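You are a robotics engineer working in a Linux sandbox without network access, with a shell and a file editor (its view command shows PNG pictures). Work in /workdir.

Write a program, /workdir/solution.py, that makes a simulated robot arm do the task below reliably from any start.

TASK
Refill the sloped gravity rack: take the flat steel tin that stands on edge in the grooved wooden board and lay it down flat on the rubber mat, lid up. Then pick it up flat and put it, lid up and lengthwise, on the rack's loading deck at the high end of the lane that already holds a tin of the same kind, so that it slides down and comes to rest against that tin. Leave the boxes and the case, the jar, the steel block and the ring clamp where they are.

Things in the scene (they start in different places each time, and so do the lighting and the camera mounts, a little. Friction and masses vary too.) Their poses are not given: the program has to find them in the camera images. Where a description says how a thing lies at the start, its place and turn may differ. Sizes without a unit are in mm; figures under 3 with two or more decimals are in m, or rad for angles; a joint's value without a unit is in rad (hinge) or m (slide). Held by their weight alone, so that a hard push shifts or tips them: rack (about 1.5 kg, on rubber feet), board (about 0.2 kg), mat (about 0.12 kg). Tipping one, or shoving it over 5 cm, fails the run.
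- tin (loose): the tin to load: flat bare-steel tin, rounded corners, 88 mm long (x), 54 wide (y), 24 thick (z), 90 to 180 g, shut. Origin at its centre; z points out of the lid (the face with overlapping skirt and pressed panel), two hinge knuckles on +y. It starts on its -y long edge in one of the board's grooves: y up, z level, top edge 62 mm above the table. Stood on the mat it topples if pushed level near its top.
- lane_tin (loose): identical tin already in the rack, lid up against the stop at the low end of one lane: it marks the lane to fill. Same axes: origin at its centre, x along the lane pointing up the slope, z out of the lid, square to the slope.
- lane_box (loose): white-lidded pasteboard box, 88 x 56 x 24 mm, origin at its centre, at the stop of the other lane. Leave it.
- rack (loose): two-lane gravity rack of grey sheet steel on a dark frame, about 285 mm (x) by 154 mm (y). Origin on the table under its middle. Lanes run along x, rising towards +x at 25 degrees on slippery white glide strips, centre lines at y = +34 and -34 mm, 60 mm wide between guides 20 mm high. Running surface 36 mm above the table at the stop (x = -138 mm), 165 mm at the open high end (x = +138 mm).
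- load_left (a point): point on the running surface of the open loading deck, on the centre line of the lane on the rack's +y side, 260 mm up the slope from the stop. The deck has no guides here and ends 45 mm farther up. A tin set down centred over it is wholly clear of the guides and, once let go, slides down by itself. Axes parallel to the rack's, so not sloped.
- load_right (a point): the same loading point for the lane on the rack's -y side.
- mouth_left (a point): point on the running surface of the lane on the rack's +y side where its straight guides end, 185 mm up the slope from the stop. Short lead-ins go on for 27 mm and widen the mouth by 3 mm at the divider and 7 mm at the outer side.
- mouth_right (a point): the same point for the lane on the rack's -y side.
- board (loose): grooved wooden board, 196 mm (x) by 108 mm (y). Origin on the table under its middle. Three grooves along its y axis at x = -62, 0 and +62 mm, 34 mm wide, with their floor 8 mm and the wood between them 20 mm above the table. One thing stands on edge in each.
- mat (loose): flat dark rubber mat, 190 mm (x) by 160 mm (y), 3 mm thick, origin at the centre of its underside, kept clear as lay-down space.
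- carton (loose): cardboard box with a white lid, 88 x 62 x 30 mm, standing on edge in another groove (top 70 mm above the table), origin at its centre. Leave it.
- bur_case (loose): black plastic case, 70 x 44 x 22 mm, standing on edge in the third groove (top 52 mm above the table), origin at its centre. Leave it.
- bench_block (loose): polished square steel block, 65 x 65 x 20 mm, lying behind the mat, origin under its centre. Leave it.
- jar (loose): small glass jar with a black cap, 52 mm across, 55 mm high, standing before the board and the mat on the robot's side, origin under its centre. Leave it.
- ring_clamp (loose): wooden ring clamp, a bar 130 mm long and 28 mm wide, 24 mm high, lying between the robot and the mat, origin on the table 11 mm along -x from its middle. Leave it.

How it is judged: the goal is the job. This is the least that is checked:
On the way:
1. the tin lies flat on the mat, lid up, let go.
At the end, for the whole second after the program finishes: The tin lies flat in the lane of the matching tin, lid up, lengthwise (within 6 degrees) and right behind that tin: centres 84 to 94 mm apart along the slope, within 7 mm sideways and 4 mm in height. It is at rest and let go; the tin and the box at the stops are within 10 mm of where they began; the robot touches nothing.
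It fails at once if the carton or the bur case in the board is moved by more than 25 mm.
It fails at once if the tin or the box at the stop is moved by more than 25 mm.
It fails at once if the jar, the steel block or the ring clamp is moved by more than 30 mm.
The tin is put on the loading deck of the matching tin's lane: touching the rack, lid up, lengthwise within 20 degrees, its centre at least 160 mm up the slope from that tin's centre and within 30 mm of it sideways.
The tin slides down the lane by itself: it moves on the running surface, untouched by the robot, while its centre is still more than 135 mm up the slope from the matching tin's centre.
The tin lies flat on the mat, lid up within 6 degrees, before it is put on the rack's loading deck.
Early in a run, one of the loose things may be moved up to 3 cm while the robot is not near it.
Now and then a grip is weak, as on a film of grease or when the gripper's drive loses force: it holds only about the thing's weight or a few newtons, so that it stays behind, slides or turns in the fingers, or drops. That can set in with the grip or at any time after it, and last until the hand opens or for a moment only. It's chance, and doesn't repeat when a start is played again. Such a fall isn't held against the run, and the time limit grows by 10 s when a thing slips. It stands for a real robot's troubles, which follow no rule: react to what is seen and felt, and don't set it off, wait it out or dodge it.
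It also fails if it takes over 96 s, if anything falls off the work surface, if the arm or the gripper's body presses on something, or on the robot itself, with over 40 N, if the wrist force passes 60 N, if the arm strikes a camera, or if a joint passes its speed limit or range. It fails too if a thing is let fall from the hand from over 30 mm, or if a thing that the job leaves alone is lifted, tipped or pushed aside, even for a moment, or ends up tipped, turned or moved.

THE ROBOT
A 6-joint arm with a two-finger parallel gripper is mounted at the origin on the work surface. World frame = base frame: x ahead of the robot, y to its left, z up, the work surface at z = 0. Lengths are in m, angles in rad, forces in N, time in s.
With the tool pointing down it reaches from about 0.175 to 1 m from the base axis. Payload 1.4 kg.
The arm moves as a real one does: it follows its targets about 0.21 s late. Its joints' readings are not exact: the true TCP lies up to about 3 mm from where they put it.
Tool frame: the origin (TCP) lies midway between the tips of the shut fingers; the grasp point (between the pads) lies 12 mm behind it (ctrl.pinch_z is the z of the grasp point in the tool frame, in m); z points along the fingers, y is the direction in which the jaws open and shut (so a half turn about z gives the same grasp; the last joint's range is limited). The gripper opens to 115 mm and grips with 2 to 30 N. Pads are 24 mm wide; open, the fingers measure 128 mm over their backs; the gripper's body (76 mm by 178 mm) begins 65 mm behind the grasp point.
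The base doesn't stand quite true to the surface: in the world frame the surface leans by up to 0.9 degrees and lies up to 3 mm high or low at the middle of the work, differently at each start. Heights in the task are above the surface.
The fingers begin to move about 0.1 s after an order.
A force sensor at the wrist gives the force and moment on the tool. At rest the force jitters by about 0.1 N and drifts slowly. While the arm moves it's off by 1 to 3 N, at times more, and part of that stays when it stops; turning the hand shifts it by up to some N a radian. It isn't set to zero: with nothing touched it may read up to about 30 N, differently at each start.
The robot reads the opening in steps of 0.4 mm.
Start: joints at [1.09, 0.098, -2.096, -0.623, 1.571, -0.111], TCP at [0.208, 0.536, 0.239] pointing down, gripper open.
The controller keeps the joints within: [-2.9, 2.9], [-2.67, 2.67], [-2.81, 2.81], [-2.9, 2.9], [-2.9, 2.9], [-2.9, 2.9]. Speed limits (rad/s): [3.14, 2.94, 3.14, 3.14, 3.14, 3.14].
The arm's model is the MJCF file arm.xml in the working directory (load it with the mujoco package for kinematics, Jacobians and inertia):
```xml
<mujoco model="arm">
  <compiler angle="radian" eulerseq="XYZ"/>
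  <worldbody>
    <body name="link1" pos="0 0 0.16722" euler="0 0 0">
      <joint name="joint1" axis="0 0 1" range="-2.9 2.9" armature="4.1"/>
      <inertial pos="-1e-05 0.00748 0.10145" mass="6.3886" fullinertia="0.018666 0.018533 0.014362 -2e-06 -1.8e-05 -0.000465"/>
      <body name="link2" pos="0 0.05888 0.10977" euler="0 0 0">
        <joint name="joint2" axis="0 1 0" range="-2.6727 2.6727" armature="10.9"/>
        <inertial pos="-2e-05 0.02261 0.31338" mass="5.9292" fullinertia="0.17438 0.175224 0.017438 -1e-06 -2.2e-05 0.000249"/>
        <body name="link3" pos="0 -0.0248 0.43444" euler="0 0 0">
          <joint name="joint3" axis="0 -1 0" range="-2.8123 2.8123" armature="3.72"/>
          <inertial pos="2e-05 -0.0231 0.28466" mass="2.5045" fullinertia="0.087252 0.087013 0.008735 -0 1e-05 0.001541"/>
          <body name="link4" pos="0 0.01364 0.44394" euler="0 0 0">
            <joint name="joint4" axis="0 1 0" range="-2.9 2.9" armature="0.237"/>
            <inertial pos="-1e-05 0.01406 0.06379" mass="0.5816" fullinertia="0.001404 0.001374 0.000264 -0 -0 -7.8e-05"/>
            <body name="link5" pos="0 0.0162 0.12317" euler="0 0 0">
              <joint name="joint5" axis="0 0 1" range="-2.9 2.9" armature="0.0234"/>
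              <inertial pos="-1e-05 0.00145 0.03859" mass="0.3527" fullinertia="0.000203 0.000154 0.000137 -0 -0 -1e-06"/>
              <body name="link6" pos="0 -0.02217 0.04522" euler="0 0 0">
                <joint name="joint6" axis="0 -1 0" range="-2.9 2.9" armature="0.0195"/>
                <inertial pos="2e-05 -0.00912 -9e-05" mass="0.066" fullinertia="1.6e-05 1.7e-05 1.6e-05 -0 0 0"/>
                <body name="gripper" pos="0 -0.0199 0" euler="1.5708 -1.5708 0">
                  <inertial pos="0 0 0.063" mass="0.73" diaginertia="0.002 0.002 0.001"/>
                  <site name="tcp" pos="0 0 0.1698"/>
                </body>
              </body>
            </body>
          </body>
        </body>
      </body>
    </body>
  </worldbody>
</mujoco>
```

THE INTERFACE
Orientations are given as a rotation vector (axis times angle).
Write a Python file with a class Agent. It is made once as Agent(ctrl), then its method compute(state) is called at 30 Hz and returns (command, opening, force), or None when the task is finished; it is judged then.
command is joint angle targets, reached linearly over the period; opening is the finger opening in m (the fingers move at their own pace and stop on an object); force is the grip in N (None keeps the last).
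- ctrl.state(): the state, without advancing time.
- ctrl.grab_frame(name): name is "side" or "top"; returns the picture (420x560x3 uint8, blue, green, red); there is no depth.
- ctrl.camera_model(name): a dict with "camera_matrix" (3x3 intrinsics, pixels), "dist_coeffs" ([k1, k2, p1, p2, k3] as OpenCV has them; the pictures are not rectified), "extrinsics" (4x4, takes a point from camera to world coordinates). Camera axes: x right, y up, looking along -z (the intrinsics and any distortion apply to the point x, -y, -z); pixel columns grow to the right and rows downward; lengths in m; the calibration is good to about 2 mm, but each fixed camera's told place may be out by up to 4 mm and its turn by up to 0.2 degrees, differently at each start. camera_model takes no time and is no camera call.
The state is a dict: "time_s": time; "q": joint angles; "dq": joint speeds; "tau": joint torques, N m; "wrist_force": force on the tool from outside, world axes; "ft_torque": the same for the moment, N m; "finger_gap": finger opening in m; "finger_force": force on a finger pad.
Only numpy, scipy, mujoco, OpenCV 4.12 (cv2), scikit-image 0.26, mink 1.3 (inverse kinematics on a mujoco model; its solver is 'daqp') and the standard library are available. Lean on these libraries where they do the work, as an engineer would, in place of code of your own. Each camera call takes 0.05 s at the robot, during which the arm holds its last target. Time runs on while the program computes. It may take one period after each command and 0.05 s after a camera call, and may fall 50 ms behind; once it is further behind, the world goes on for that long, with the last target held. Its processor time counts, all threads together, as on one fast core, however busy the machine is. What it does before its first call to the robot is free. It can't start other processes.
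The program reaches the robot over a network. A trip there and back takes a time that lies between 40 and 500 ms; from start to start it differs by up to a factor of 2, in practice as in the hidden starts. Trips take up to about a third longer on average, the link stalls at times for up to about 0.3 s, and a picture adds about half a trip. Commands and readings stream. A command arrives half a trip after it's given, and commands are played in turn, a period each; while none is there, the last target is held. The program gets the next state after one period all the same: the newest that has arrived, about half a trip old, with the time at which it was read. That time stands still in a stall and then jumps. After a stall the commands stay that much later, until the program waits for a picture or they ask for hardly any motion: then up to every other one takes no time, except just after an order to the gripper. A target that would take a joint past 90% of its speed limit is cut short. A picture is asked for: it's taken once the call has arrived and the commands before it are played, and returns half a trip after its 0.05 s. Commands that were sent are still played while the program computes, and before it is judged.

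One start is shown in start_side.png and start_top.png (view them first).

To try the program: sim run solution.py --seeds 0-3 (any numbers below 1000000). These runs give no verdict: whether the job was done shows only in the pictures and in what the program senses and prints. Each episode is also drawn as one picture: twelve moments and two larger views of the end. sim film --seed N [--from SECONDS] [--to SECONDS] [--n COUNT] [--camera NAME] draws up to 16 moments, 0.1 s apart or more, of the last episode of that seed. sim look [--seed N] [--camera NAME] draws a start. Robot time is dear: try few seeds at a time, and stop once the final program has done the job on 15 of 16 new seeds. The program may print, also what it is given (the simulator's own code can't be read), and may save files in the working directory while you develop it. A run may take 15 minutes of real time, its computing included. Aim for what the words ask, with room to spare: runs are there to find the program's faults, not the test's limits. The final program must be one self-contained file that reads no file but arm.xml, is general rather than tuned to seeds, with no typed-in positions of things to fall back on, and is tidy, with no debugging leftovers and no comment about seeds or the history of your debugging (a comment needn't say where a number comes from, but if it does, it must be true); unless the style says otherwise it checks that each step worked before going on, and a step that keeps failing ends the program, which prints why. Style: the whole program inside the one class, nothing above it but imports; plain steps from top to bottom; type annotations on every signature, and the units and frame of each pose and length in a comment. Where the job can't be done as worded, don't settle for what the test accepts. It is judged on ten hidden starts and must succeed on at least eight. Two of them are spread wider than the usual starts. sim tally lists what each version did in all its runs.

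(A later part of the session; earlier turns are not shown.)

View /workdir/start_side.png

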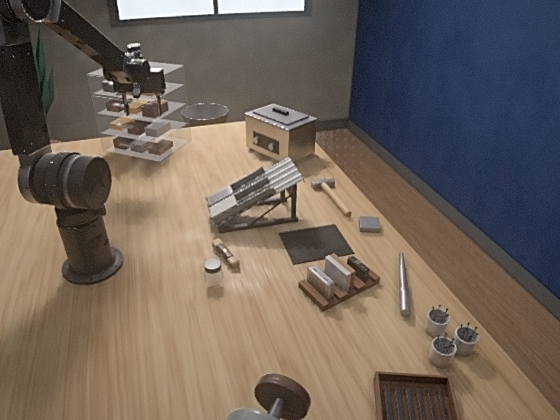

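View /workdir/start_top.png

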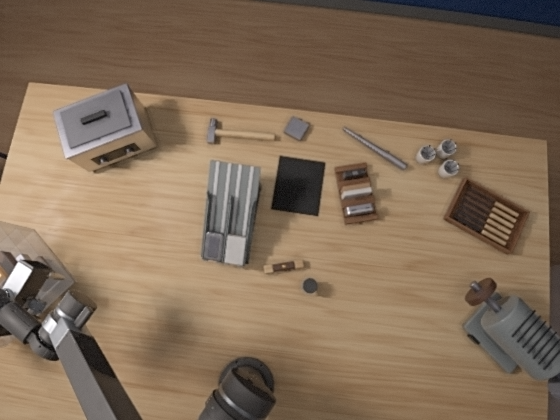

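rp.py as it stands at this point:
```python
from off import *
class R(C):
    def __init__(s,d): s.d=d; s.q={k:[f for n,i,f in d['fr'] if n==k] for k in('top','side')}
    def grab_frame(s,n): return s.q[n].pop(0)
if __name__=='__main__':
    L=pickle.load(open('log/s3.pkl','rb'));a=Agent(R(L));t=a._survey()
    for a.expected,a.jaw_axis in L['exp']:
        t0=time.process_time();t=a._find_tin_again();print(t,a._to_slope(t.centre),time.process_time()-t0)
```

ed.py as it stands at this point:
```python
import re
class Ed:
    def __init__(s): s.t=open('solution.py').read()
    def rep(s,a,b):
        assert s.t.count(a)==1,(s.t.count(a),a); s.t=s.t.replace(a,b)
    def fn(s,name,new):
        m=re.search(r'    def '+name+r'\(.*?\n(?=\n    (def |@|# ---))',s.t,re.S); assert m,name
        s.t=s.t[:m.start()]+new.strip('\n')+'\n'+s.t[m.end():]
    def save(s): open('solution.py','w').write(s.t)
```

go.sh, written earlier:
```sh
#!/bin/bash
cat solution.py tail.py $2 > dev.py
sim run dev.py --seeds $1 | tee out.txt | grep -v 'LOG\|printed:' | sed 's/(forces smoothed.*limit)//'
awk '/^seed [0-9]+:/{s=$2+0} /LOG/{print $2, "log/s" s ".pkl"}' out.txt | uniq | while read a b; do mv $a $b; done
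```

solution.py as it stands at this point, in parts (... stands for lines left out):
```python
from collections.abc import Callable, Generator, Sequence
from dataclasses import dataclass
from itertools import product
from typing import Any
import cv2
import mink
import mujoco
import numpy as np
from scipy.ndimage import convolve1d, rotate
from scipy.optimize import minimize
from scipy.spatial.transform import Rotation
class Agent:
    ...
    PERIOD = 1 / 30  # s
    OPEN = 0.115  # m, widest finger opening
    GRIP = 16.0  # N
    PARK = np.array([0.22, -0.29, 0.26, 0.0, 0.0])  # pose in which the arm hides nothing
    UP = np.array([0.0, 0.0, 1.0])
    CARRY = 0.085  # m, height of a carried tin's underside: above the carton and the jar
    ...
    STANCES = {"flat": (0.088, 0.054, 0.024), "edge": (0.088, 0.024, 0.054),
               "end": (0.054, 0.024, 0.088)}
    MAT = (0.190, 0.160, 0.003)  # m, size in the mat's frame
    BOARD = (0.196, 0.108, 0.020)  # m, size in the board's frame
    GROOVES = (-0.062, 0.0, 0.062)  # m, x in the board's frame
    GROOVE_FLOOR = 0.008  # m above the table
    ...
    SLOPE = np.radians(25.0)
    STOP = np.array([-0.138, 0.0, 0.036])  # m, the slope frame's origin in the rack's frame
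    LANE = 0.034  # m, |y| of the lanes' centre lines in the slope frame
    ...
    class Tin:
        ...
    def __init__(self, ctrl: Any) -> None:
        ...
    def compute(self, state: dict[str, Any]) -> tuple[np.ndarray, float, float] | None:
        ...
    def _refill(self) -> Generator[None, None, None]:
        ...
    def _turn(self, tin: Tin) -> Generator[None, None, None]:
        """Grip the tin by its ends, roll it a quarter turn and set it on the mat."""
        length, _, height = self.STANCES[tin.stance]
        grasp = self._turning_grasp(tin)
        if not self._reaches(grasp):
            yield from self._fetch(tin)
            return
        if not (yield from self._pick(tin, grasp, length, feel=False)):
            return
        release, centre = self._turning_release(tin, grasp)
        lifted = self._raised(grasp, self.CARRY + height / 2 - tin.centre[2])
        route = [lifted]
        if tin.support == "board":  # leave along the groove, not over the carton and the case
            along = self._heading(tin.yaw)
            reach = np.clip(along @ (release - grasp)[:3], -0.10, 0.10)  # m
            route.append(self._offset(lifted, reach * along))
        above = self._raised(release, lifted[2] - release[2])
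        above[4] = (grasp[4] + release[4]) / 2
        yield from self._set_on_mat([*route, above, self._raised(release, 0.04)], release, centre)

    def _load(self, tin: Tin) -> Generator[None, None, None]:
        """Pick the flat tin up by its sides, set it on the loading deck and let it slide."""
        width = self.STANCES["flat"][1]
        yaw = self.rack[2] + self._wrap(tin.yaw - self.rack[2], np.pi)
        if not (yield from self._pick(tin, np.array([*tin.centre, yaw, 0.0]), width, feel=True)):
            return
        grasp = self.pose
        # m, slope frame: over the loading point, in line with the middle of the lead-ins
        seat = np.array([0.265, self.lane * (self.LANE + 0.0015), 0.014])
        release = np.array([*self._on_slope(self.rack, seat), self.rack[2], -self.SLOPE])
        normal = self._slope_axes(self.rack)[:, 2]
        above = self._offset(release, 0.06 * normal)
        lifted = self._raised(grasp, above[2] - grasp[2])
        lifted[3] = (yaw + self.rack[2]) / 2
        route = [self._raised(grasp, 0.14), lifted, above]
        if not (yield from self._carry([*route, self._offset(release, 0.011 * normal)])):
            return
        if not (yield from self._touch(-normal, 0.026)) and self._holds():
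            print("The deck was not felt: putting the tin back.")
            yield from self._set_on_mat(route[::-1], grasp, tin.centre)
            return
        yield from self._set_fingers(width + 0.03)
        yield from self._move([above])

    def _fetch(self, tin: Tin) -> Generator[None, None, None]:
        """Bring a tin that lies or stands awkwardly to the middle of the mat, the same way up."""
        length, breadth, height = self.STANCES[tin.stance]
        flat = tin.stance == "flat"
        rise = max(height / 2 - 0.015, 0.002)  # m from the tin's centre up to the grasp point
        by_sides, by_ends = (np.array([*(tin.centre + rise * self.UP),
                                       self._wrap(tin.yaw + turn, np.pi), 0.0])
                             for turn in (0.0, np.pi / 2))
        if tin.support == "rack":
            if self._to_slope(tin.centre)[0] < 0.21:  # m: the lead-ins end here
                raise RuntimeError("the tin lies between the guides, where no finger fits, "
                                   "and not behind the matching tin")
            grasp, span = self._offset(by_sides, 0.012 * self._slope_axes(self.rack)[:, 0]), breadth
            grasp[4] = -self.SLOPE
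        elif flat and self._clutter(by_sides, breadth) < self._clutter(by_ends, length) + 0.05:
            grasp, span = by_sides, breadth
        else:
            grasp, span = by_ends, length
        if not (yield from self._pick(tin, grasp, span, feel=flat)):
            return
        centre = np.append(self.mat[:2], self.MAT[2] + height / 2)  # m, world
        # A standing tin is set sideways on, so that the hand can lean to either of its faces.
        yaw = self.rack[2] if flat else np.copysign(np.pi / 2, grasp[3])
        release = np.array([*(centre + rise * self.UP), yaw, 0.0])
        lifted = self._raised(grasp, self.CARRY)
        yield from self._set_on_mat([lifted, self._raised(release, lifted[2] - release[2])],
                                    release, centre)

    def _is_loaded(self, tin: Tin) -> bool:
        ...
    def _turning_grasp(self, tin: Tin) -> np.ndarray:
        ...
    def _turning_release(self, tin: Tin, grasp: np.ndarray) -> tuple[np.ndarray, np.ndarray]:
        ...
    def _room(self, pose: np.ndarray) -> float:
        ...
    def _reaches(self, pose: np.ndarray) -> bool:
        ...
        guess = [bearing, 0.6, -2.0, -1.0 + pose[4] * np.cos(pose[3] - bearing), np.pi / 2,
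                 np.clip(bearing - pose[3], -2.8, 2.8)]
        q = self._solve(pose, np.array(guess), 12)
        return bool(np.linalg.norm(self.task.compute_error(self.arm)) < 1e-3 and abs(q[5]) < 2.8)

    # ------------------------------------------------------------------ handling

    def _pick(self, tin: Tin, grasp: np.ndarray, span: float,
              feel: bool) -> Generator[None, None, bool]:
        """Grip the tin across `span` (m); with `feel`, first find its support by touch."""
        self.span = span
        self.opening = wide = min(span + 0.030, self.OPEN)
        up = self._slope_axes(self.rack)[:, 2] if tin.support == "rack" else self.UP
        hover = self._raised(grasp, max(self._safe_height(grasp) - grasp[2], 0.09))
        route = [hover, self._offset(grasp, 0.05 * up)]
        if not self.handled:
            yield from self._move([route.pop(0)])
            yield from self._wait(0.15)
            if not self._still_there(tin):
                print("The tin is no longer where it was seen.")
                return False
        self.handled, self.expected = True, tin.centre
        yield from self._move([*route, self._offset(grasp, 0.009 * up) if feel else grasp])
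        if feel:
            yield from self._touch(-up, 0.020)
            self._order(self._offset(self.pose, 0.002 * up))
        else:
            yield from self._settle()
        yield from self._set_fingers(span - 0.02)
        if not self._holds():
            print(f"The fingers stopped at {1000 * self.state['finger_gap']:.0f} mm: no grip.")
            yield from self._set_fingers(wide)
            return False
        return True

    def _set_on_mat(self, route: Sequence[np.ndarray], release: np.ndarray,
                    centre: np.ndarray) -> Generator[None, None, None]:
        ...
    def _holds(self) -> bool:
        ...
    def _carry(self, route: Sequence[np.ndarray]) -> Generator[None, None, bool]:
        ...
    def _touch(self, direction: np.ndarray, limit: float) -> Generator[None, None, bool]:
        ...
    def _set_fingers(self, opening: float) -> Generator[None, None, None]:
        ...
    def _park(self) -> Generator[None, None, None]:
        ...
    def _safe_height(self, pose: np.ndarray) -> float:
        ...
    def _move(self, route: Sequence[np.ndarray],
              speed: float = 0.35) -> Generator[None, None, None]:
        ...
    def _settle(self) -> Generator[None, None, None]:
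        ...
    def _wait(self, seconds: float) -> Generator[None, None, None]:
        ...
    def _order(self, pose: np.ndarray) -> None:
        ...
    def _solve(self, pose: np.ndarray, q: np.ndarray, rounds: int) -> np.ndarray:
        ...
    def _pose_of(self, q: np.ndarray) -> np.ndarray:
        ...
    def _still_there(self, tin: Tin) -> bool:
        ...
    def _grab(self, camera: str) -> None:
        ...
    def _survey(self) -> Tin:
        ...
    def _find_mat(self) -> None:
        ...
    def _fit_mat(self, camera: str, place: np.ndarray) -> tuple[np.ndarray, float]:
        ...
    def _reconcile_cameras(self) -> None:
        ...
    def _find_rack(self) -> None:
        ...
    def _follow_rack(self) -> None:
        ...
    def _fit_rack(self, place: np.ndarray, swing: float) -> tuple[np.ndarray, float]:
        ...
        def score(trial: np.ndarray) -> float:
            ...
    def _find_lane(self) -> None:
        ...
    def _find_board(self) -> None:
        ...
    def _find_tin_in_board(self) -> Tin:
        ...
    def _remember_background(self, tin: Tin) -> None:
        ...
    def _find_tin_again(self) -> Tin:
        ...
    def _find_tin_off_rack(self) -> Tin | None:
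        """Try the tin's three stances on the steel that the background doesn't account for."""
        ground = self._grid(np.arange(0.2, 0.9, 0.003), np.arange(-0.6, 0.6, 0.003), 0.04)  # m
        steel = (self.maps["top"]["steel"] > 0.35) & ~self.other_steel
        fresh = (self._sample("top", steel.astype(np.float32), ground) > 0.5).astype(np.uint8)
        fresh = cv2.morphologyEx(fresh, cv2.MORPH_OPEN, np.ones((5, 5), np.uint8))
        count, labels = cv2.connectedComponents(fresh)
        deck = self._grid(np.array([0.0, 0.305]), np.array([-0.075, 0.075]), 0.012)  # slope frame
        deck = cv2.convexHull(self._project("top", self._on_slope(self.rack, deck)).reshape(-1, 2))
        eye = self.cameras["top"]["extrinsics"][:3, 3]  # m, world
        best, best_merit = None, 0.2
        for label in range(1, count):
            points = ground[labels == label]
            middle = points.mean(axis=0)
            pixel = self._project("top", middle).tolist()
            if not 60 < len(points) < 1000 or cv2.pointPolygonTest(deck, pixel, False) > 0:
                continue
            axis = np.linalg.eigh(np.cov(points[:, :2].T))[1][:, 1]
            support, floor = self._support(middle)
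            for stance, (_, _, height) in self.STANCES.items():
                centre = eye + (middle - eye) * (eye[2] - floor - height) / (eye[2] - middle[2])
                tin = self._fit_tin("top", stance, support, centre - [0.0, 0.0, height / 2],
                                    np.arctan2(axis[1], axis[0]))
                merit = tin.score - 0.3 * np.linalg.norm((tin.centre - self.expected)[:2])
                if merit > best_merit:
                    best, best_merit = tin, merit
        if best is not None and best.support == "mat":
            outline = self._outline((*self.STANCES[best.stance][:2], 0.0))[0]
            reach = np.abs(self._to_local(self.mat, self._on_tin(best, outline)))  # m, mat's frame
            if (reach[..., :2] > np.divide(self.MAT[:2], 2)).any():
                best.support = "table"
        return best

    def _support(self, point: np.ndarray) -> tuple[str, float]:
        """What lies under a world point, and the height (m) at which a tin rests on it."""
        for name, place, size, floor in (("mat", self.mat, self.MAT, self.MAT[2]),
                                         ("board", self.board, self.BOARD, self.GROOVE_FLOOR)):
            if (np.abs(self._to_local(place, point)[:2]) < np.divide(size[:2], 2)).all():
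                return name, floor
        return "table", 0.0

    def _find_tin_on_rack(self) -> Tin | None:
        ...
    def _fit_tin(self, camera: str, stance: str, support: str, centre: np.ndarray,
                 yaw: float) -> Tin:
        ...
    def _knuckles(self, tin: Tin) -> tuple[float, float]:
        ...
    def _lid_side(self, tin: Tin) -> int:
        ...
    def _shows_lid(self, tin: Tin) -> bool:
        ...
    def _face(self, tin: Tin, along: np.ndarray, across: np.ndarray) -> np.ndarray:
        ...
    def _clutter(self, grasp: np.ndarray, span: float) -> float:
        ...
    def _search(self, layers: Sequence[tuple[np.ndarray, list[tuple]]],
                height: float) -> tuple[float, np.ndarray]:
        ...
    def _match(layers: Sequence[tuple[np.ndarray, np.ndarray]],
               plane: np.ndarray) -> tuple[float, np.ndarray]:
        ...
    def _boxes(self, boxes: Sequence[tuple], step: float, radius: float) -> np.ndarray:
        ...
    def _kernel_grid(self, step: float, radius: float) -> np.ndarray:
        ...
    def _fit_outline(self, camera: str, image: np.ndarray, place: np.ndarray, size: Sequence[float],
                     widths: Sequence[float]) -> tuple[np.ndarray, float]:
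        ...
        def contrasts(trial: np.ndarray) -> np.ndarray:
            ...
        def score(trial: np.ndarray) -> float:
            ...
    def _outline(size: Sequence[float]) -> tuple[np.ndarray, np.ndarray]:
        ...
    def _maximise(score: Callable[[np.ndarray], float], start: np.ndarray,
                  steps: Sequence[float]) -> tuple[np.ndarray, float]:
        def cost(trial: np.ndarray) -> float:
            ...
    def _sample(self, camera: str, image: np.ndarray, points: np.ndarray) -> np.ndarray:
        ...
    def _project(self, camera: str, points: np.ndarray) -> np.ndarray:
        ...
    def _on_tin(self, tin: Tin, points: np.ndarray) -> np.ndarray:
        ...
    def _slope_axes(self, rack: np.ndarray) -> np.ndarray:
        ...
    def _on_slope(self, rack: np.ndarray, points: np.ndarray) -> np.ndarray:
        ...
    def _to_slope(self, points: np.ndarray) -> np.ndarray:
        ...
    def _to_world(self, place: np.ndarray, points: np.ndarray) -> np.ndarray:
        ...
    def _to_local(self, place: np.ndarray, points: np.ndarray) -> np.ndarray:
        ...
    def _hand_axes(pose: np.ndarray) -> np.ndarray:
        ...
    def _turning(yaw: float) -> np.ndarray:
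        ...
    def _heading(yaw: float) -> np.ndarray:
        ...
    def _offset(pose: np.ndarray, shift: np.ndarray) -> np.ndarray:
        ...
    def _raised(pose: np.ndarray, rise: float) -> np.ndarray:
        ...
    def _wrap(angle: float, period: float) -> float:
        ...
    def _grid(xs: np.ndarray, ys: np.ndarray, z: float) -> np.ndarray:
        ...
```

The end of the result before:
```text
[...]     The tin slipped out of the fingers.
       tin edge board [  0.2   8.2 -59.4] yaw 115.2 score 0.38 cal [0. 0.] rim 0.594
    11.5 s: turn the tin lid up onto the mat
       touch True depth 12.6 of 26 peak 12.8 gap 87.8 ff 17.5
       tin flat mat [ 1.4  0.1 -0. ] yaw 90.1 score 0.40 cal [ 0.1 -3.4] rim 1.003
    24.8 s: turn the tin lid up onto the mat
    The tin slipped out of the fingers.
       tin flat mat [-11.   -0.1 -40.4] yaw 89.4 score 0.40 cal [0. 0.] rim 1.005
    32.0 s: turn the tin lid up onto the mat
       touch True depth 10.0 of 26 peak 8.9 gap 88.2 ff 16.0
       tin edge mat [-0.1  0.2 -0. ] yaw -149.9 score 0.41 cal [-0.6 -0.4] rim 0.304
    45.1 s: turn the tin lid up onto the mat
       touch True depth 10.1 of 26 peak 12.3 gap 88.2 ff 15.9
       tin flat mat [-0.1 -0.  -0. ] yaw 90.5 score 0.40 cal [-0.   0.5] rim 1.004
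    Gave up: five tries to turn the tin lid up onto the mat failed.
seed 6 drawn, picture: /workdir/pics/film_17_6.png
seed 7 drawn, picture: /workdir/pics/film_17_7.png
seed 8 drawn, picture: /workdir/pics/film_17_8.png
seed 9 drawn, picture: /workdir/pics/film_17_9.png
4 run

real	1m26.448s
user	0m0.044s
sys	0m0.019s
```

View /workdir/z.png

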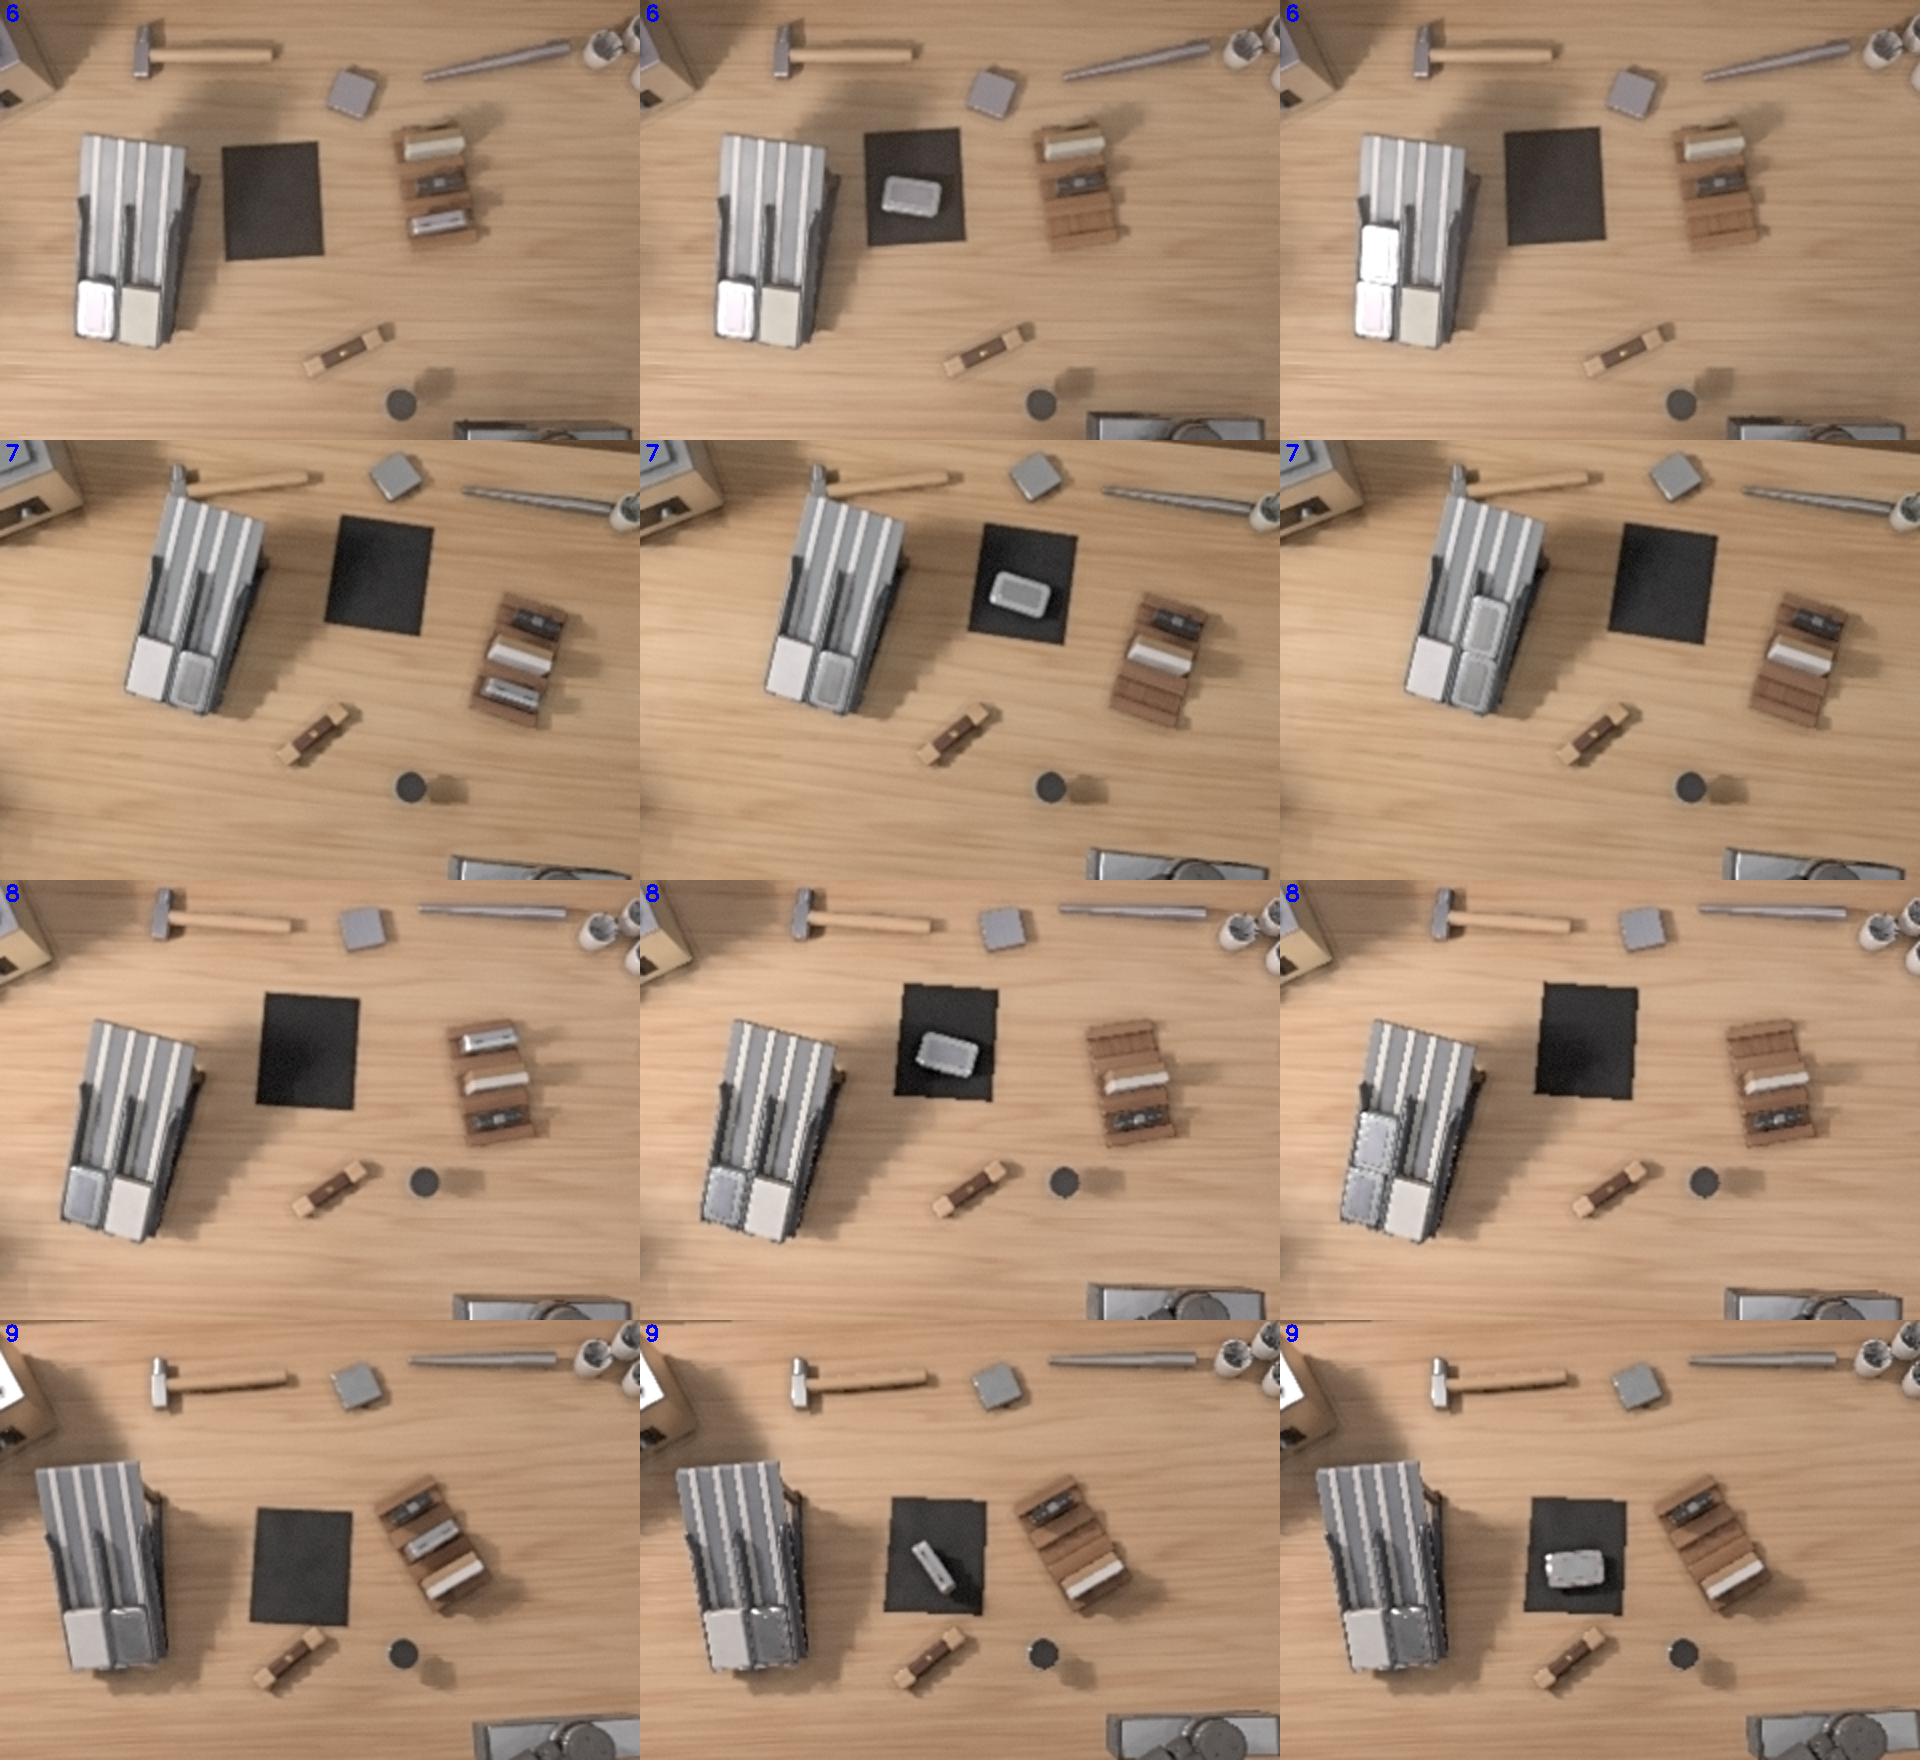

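```bash
cd /workdir; python - <<'E'
from rp import *
A=[]
for s in (9,8,6,7):
    L=pickle.load(open(f'log/s{s}.pkl','rb'));r=R(L);T=list(r.q['top']);a=Agent(r);t=a._survey()
    def show(t,f):
        x,y=a._project('top',t.centre).astype(int);A.append(cv2.resize(f[y-22:y+22,x-22:x+22],None,fx=7.5,fy=7.5,interpolation=cv2.INTER_NEAREST))
        if t.stance=='edge':
            l,rr=a._face(t, np.linspace(-0.018, 0.018, 13), np.array([0.007, -0.007]));print(s,t.yaw,a._lid_side(t),a._knuckles(t),(l-rr)/(l+rr))
    if s==9: show(t,T[0])
    m=a.mat.copy();a._still_there(t);print('mat',a.mat-m)
    for k,(a.expected,a.jaw_axis) in enumerate(L['exp']):
        t=a._find_tin_again();show(t,T[k+2])
    F=np.array([x['wrist_force'] for x in L['st']]);F-=np.median(F,0);n=np.linalg.norm(F,axis=1);k=n.argmax()
    print(s,'peak',n[k],L['st'][k]['time_s'],k,[x[:2] for x in L['touch']])
    if s in(6,8):
      for x in L['st'][k-22:k+16:2]: print('  %.2f c %.1f m %.1f F %.1f gap %.0f'%(x['time_s'],x['pose'][2]*1e3,a._pose_of(x['q'])[2]*1e3,x['wrist_force'][2],x['finger_gap']*1e3))
    if s==9:
      for x in L['st'][::2]:
        if 8.7<x['time_s']<11 or 29.3<x['time_s']<31.5: print('  %.2f c %.1f m %.1f F %.1f gap %.1f ff %.1f'%(x['time_s'],x['pose'][2]*1e3,a._pose_of(x['q'])[2]*1e3,x['wrist_force'][2],x['finger_gap']*1e3,x['finger_force']))
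cv2.imwrite('z.png',tile(A,6))
E
```

View /workdir/z.png

```text
9 2.06692983874174 1 (0.001704880751735245, 0.16633331775665283) 0.032695893
mat [ 0.0189  0.0078 -0.0002]
9 2.052736331340085 1 (0.0013878280145056207, 0.17106717824935913) 0.034651686
9 -2.5734866868221813 -1 (-0.0019174634614930815, 0.23650354146957397) -0.0024966996
9 peak 19.376092703001866 42.3167 1160 [(474, 574), (1063, 1155), (1437, 1521)]
  8.72 c 48.0 m 48.2 F -6.3 gap 87.8 ff 16.0
  8.78 c 48.0 m 48.2 F -6.3 gap 87.8 ff 16.0
  8.84 c 48.0 m 48.2 F -6.6 gap 87.8 ff 16.0
  8.91 c 48.1 m 48.2 F -6.2 gap 87.8 ff 16.0
  8.95 c 49.0 m 48.2 F -6.7 gap 87.8 ff 9.5
  9.06 c 52.4 m 48.1 F -6.7 gap 87.8 ff 8.5
  9.11 c 59.7 m 48.1 F -6.8 gap 87.8 ff 8.5
  9.15 c 71.0 m 48.1 F -6.7 gap 87.8 ff 8.5
  9.26 c 84.7 m 48.1 F -6.5 gap 87.8 ff 8.5
  9.32 c 98.7 m 48.1 F -6.6 gap 87.8 ff 8.5
  9.38 c 110.7 m 48.2 F -8.5 gap 87.8 ff 8.5
  9.45 c 119.0 m 50.0 F -8.9 gap 87.8 ff 8.5
  9.48 c 123.4 m 52.0 F -8.7 gap 87.8 ff 8.5
  9.58 c 124.8 m 63.3 F -8.6 gap 87.8 ff 8.5
  9.65 c 125.0 m 74.5 F -8.4 gap 87.4 ff 8.4
  9.72 c 125.0 m 87.7 F -7.7 gap 74.1 ff 0.0
  9.78 c 125.1 m 100.8 F -5.7 gap 69.4 ff 0.0
  9.85 c 126.5 m 112.0 F -5.9 gap 68.2 ff 0.0
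  9.91 c 132.0 m 119.0 F -5.9 gap 68.2 ff 0.0
  9.98 c 143.3 m 123.6 F -6.7 gap 68.2 ff 0.0
  10.02 c 158.5 m 124.7 F -7.8 gap 67.8 ff 0.0
  10.11 c 172.9 m 125.4 F -6.7 gap 67.8 ff 0.0
  10.16 c 182.8 m 125.0 F -6.5 gap 67.8 ff 0.0
  10.25 c 188.2 m 125.6 F -8.0 gap 67.8 ff 0.0
  10.32 c 191.7 m 129.0 F -7.4 gap 67.8 ff 0.0
  10.38 c 195.8 m 135.7 F -8.2 gap 67.8 ff 0.0
  10.44 c 200.9 m 144.4 F -7.9 gap 67.8 ff 0.0
  10.49 c 206.4 m 153.1 F -7.6 gap 67.8 ff 0.0
  10.56 c 212.0 m 165.4 F -7.5 gap 67.8 ff 0.0
  10.62 c 217.6 m 176.3 F -8.4 gap 67.8 ff 0.0
  10.72 c 223.2 m 188.1 F -7.8 gap 67.8 ff 0.0
  10.78 c 228.8 m 192.4 F -7.1 gap 67.8 ff 0.0
  10.82 c 234.4 m 195.4 F -7.9 gap 67.8 ff 0.0
  10.92 c 240.0 m 202.8 F -7.7 gap 67.8 ff 0.0
  10.97 c 245.6 m 207.3 F -5.4 gap 67.8 ff 0.0
  29.40 c 68.0 m 24.0 F -7.2 gap 87.8 ff 8.7
  29.46 c 81.8 m 24.0 F -7.8 gap 87.8 ff 8.7
  29.52 c 93.3 m 25.0 F -8.6 gap 87.8 ff 8.7
  29.59 c 101.0 m 28.2 F -8.4 gap 87.8 ff 8.7
  29.66 c 104.8 m 34.3 F -8.3 gap 87.8 ff 8.7
  29.73 c 105.9 m 43.5 F -7.9 gap 82.7 ff 0.0
  29.79 c 106.0 m 55.4 F -7.8 gap 71.7 ff 0.0
  29.86 c 106.5 m 68.5 F -7.4 gap 69.0 ff 0.0
  29.93 c 109.6 m 82.4 F -6.3 gap 68.2 ff 0.0
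  29.99 c 117.9 m 91.3 F -6.5 gap 68.2 ff 0.0
  30.05 c 131.9 m 97.7 F -6.8 gap 68.2 ff 0.0
  30.12 c 148.3 m 102.7 F -7.4 gap 67.8 ff 0.0
  30.19 c 162.9 m 105.4 F -6.4 gap 67.8 ff 0.0
  30.26 c 173.3 m 107.5 F -7.2 gap 67.8 ff 0.0
  30.32 c 180.6 m 109.9 F -8.2 gap 67.8 ff 0.0
  30.40 c 186.7 m 114.7 F -8.4 gap 67.8 ff 0.0
  30.46 c 192.2 m 121.3 F -8.0 gap 67.8 ff 0.0
  30.50 c 197.2 m 127.8 F -7.7 gap 67.8 ff 0.0
  30.57 c 201.4 m 140.5 F -8.0 gap 67.8 ff 0.0
  30.66 c 205.3 m 158.3 F -8.7 gap 67.8 ff 0.0
  30.72 c 208.9 m 167.8 F -7.4 gap 67.8 ff 0.0
  30.80 c 212.6 m 178.7 F -6.2 gap 67.8 ff 0.0
  30.86 c 216.2 m 184.9 F -6.0 gap 67.8 ff 0.0
  30.93 c 219.9 m 191.1 F -6.9 gap 67.8 ff 0.0
  30.99 c 223.5 m 196.5 F -6.6 gap 67.8 ff 0.0
  31.07 c 227.1 m 201.8 F -7.5 gap 67.8 ff 0.0
  31.12 c 230.8 m 205.1 F -5.8 gap 67.8 ff 0.0
  31.16 c 234.4 m 207.7 F -7.5 gap 67.8 ff 0.0
  31.26 c 238.1 m 213.7 F -6.7 gap 67.8 ff 0.0
  31.33 c 241.7 m 218.0 F -6.5 gap 67.8 ff 0.0
  31.39 c 245.4 m 221.3 F -6.4 gap 67.8 ff 0.0
  31.45 c 249.0 m 224.5 F -7.0 gap 67.8 ff 0.0
mat [0.0155 0.003  0.0004]
8 peak 36.706882400277806 25.7917 673 [(312, 396), (577, 666), (796, 905)]
  25.05 c 13.6 m 16.4 F 8.3 gap 84
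  25.12 c 13.1 m 15.9 F 7.9 gap 84
  25.19 c 12.8 m 15.6 F 8.3 gap 84
  25.24 c 12.6 m 15.4 F 8.2 gap 84
  25.31 c 12.3 m 15.1 F 8.3 gap 84
  25.36 c 12.2 m 15.0 F 10.1 gap 84
  25.45 c 15.1 m 14.8 F 20.5 gap 84
  25.51 c 15.1 m 14.8 F 25.0 gap 84
  25.57 c 17.1 m 14.7 F 29.8 gap 84
  25.65 c 17.1 m 14.7 F 36.1 gap 84
  25.71 c 17.1 m 14.6 F 39.2 gap 84
  25.79 c 17.1 m 14.6 F 40.8 gap 84
  25.86 c 17.1 m 14.6 F 35.5 gap 84
  25.93 c 17.1 m 14.8 F 21.8 gap 84
  25.99 c 17.1 m 15.1 F 8.4 gap 78
  26.05 c 17.1 m 15.6 F 8.2 gap 69
  26.06 c 17.1 m 15.6 F 8.6 gap 68
  26.06 c 17.1 m 15.6 F 8.6 gap 68
  26.24 c 17.1 m 16.4 F 6.3 gap 54
mat [ 0.0235 -0.0023 -0.0001]
6 peak 39.27437192553543 25.575 665 [(305, 397), (587, 658), (778, 853)]
  24.88 c 17.5 m 20.2 F 1.6 gap 84
  24.94 c 17.1 m 19.9 F 1.9 gap 84
  25.02 c 16.6 m 19.4 F 2.0 gap 84
  25.07 c 16.2 m 19.0 F 2.1 gap 84
  25.13 c 15.9 m 18.7 F 2.0 gap 84
  25.22 c 15.5 m 18.3 F 4.1 gap 84
  25.28 c 18.6 m 18.2 F 10.3 gap 84
  25.35 c 18.6 m 18.2 F 14.6 gap 84
  25.43 c 20.6 m 18.1 F 21.8 gap 84
  25.48 c 20.6 m 18.0 F 27.5 gap 84
  25.52 c 20.6 m 18.0 F 30.2 gap 84
  25.57 c 20.6 m 18.0 F 35.0 gap 84
  25.69 c 20.6 m 18.0 F 26.7 gap 84
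  25.72 c 20.6 m 18.1 F 22.5 gap 84
  25.82 c 20.6 m 18.4 F 1.7 gap 80
  25.88 c 20.6 m 18.9 F 1.5 gap 72
  25.94 c 20.6 m 19.3 F 1.6 gap 62
  26.00 c 20.6 m 19.7 F 0.9 gap 54
  26.01 c 20.6 m 19.8 F 0.3 gap 54
mat [-0.014  -0.0075  0.0025]
7 peak 22.57952738591969 24.2583 627 [(301, 373), (549, 622), (741, 816)]
```

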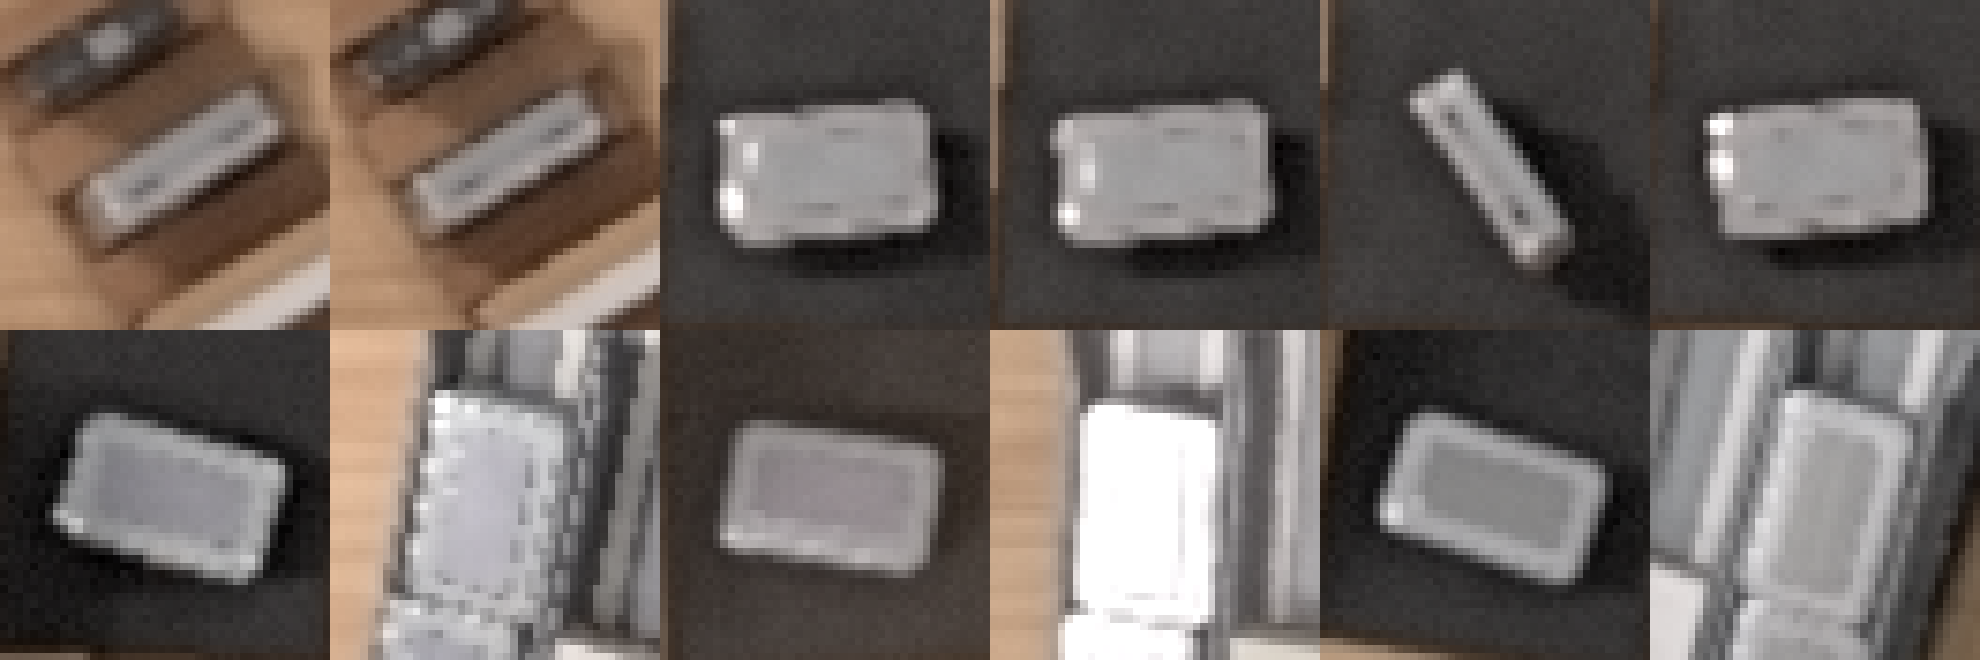

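```bash
cd /workdir; mkdir -p keep; cp log/s*.pkl keep/; python - <<'E'
from ed import Ed
e=Ed()
e.rep('''    MAT = ''','''    FLAT_HOLD = 0.005  # m, height of the grasp point above a flat tin's centre
    MAT = ''')
e.rep('''        if not (yield from self._pick(tin, np.array([*tin.centre, yaw, 0.0]), width, feel=True)):
            return
        grasp = self.pose
''','''        grasp = self._raised(np.array([*tin.centre, yaw, 0.0]), self.FLAT_HOLD)
        if not (yield from self._pick(tin, grasp, width)):
            return
''')
e.rep('''        width = self.STANCES["flat"][1]
''','''        _, width, height = self.STANCES["flat"]
''')
e.rep("0.0015), 0.014])","0.0015), height / 2 + self.FLAT_HOLD])")
e.rep("max(height / 2 - 0.015, 0.002)  # m from the tin's centre up to the grasp point","max(height / 2 - 0.014, self.FLAT_HOLD)  # m, grasp point above the tin's centre")
e.rep(", feel=False)",")");e.rep(", feel=flat)",")")
e.rep('''elif flat and self._clutter(by_sides, breadth) < self._clutter(by_ends, length) + 0.05:''','''elif (flat and tin.support != "board"
              and self._clutter(by_sides, breadth) < self._clutter(by_ends, length) + 0.05):''')
e.rep('''span: float,
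              feel: bool) -> Generator[None, None, bool]:
        """Grip the tin across `span` (m); with `feel`, first find its support by touch."""''','''span: float) -> Generator[None, None, bool]:
        """Grip the tin across `span` (m), and say whether that worked."""''')
e.rep('''        yield from self._move([*route, self._offset(grasp, 0.009 * up) if feel else grasp])
        if feel:
            yield from self._touch(-up, 0.020)
            self._order(self._offset(self.pose, 0.002 * up))
        else:
''','''        if tin.stance == "flat":  # the fingertips come close to the ground: feel the last bit
            yield from self._move([*route, self._offset(grasp, 0.005 * up)])
            if (yield from self._touch(-up, 0.005)):
                self._order(self._offset(self.pose, 0.002 * up))
        else:
            yield from self._move([*route, grasp])
''')
e.rep('''            support, floor = self._support(middle)
            for stance, (_, _, height) in self.STANCES.items():
''','''            for stance, (_, _, height) in self.STANCES.items():
                support, floor = self._support(middle, stance)
''')
e.rep('''point: np.ndarray) -> tuple[str, float]:
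        """What lies under a world point, and the height (m) at which a tin rests on it."""
''','''point: np.ndarray, stance: str) -> tuple[str, float]:
        """What lies under a world point, and the height (m) at which the tin rests on it."""
        on_board = self.BOARD[2] if stance == "flat" else self.GROOVE_FLOOR
''')
e.rep("self.BOARD, self.GROOVE_FLOOR)","self.BOARD, on_board)")
e.save()
E
cat > x_flip.py <<'E'

_B2=Agent
class Agent(_B2):
    n=0;m=0
    def _lid_side(s,t):
        r=super()._lid_side(t); s.n+=1
        l,rr=s._face(t, np.linspace(-0.018, 0.018, 13), np.array([0.007, -0.007]))
        print('   lid',r,t.yaw,s._knuckles(t),(l-rr)/(l+rr))
        return -r if s.m==0 else r
    def _shows_lid(s,t):
        s.m+=1
        return s.m>1
E
time ./go.sh 9-10 x_flip.py; cp log/s9.pkl keep/f9.pkl; cp log/s10.pkl keep/f10.pkl
cat > crops.py <<'E'
from rp import *
def replay(f):
    L=pickle.load(open(f,'rb'));r=R(L);T=list(r.q['top']);a=Agent(r);t=a._survey();yield a,t,T[0]
    n=len(T)-len(L['exp']);r.q['top']=T[n:]
    for k,(a.expected,a.jaw_axis) in enumerate(L['exp']):
        try: t=a._find_tin_again()
        except RuntimeError as x: print(x);continue
        yield a,t,T[k+n]
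if __name__=='__main__':
  A=[]
  for f in sys.argv[1:]:
    for a,t,im in replay(f):
        x,y=a._project('top',t.centre).astype(int);A.append(cv2.resize(im[y-22:y+22,x-22:x+22],None,fx=7.5,fy=7.5,interpolation=cv2.INTER_NEAREST))
  cv2.imwrite('z.png',tile(A,6))
E
python crops.py keep/f9.pkl keep/f10.pkl
```

View /workdir/z.png

```text
seed 9: ran (66.71 s, 1.31 s of it while the program computed)
  peaks : {'wrist_N': 14.59, 'joint_speed': 0.64}
    3.0 s: turn the tin lid up onto the mat
       lid 1 2.06692983874174 (0.001704880751735245, 0.16633331775665283) 0.032695893
       touch True depth 6.1 of 26 peak 6.6 gap 87.8 ff 16.0
       tin flat mat [ 2.2  0.1 -0. ] yaw 89.4 score 0.48 cal [ 0.2 -3.9] rim 1.018
    19.9 s: turn the tin lid up onto the mat
       touch False depth 5.0 of 5 peak 0.6 gap 114.9 ff 0.0
       touch True depth 10.0 of 26 peak 9.6 gap 87.8 ff 16.0
       tin edge mat [-0.  0. -0.] yaw -149.7 score 0.39 cal [0. 0.] rim 0.299
    33.9 s: turn the tin lid up onto the mat
       lid 1 -2.569650534195346 (0.0024404223568766617, 0.24279576539993286) 0.008436735
       touch True depth 8.9 of 26 peak 8.6 gap 88.2 ff 15.9
       tin flat mat [ 0.9  0.  -0. ] yaw 90.4 score 0.39 cal [-0.   0.2] rim 1.005
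    47.9 s: load the tin into its lane
       touch False depth 5.0 of 5 peak 0.4 gap 83.9 ff 0.0
       touch True depth 10.9 of 26 peak 6.2 gap 54.1 ff 16.0
       tin flat rack [132. -28.  12.] yaw 0.0 score 1.35 cal [0. 0.] rim 0.949
    Done: the tin rests behind the matching tin.
seed 10: ran (71.76 s, 1.36 s of it while the program computed)
  peaks : {'wrist_N': 25.72, 'joint_speed': 0.63}
    2.9 s: turn the tin lid up onto the mat
       lid 1 1.5117940431005716 (0.0005054601226864453, 0.14033573865890503) 0.11019227
       touch True depth 8.9 of 26 peak 5.8 gap 87.8 ff 16.0
       tin flat mat [-1.3  0.3 -0. ] yaw 89.7 score 0.48 cal [-1.2 -4.8] rim 1.022
    22.5 s: turn the tin lid up onto the mat
       touch False depth 5.0 of 5 peak 0.3 gap 114.9 ff 0.0
       touch True depth 11.1 of 26 peak 11.5 gap 87.8 ff 16.0
       tin edge mat [-1.5  5.2 -0. ] yaw -148.2 score 0.37 cal [4.9 1.4] rim 0.302
    38.2 s: turn the tin lid up onto the mat
       lid 1 -2.826168204318109 (0.004024675059405348, 0.46376103162765503) 0.07044913
       touch True depth 7.7 of 26 peak 6.3 gap 88.2 ff 15.9
       tin flat mat [ 4.9 -1.2 -0. ] yaw 89.7 score 0.44 cal [-0.7 -2.9] rim 1.197
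    52.7 s: load the tin into its lane
       touch False depth 5.0 of 5 peak 0.4 gap 83.9 ff 0.0
       touch True depth 9.2 of 26 peak 5.7 gap 54.1 ff 16.0
       tin flat rack [134.  28.  12.] yaw 0.0 score 1.30 cal [0. 0.] rim 1.099
    Done: the tin rests behind the matching tin.
seed 9 drawn, picture: /workdir/pics/film_19_9.png
seed 10 drawn, picture: /workdir/pics/film_19_10.png
2 run

real	1m19.170s
user	0m0.035s
sys	0m0.041s
```

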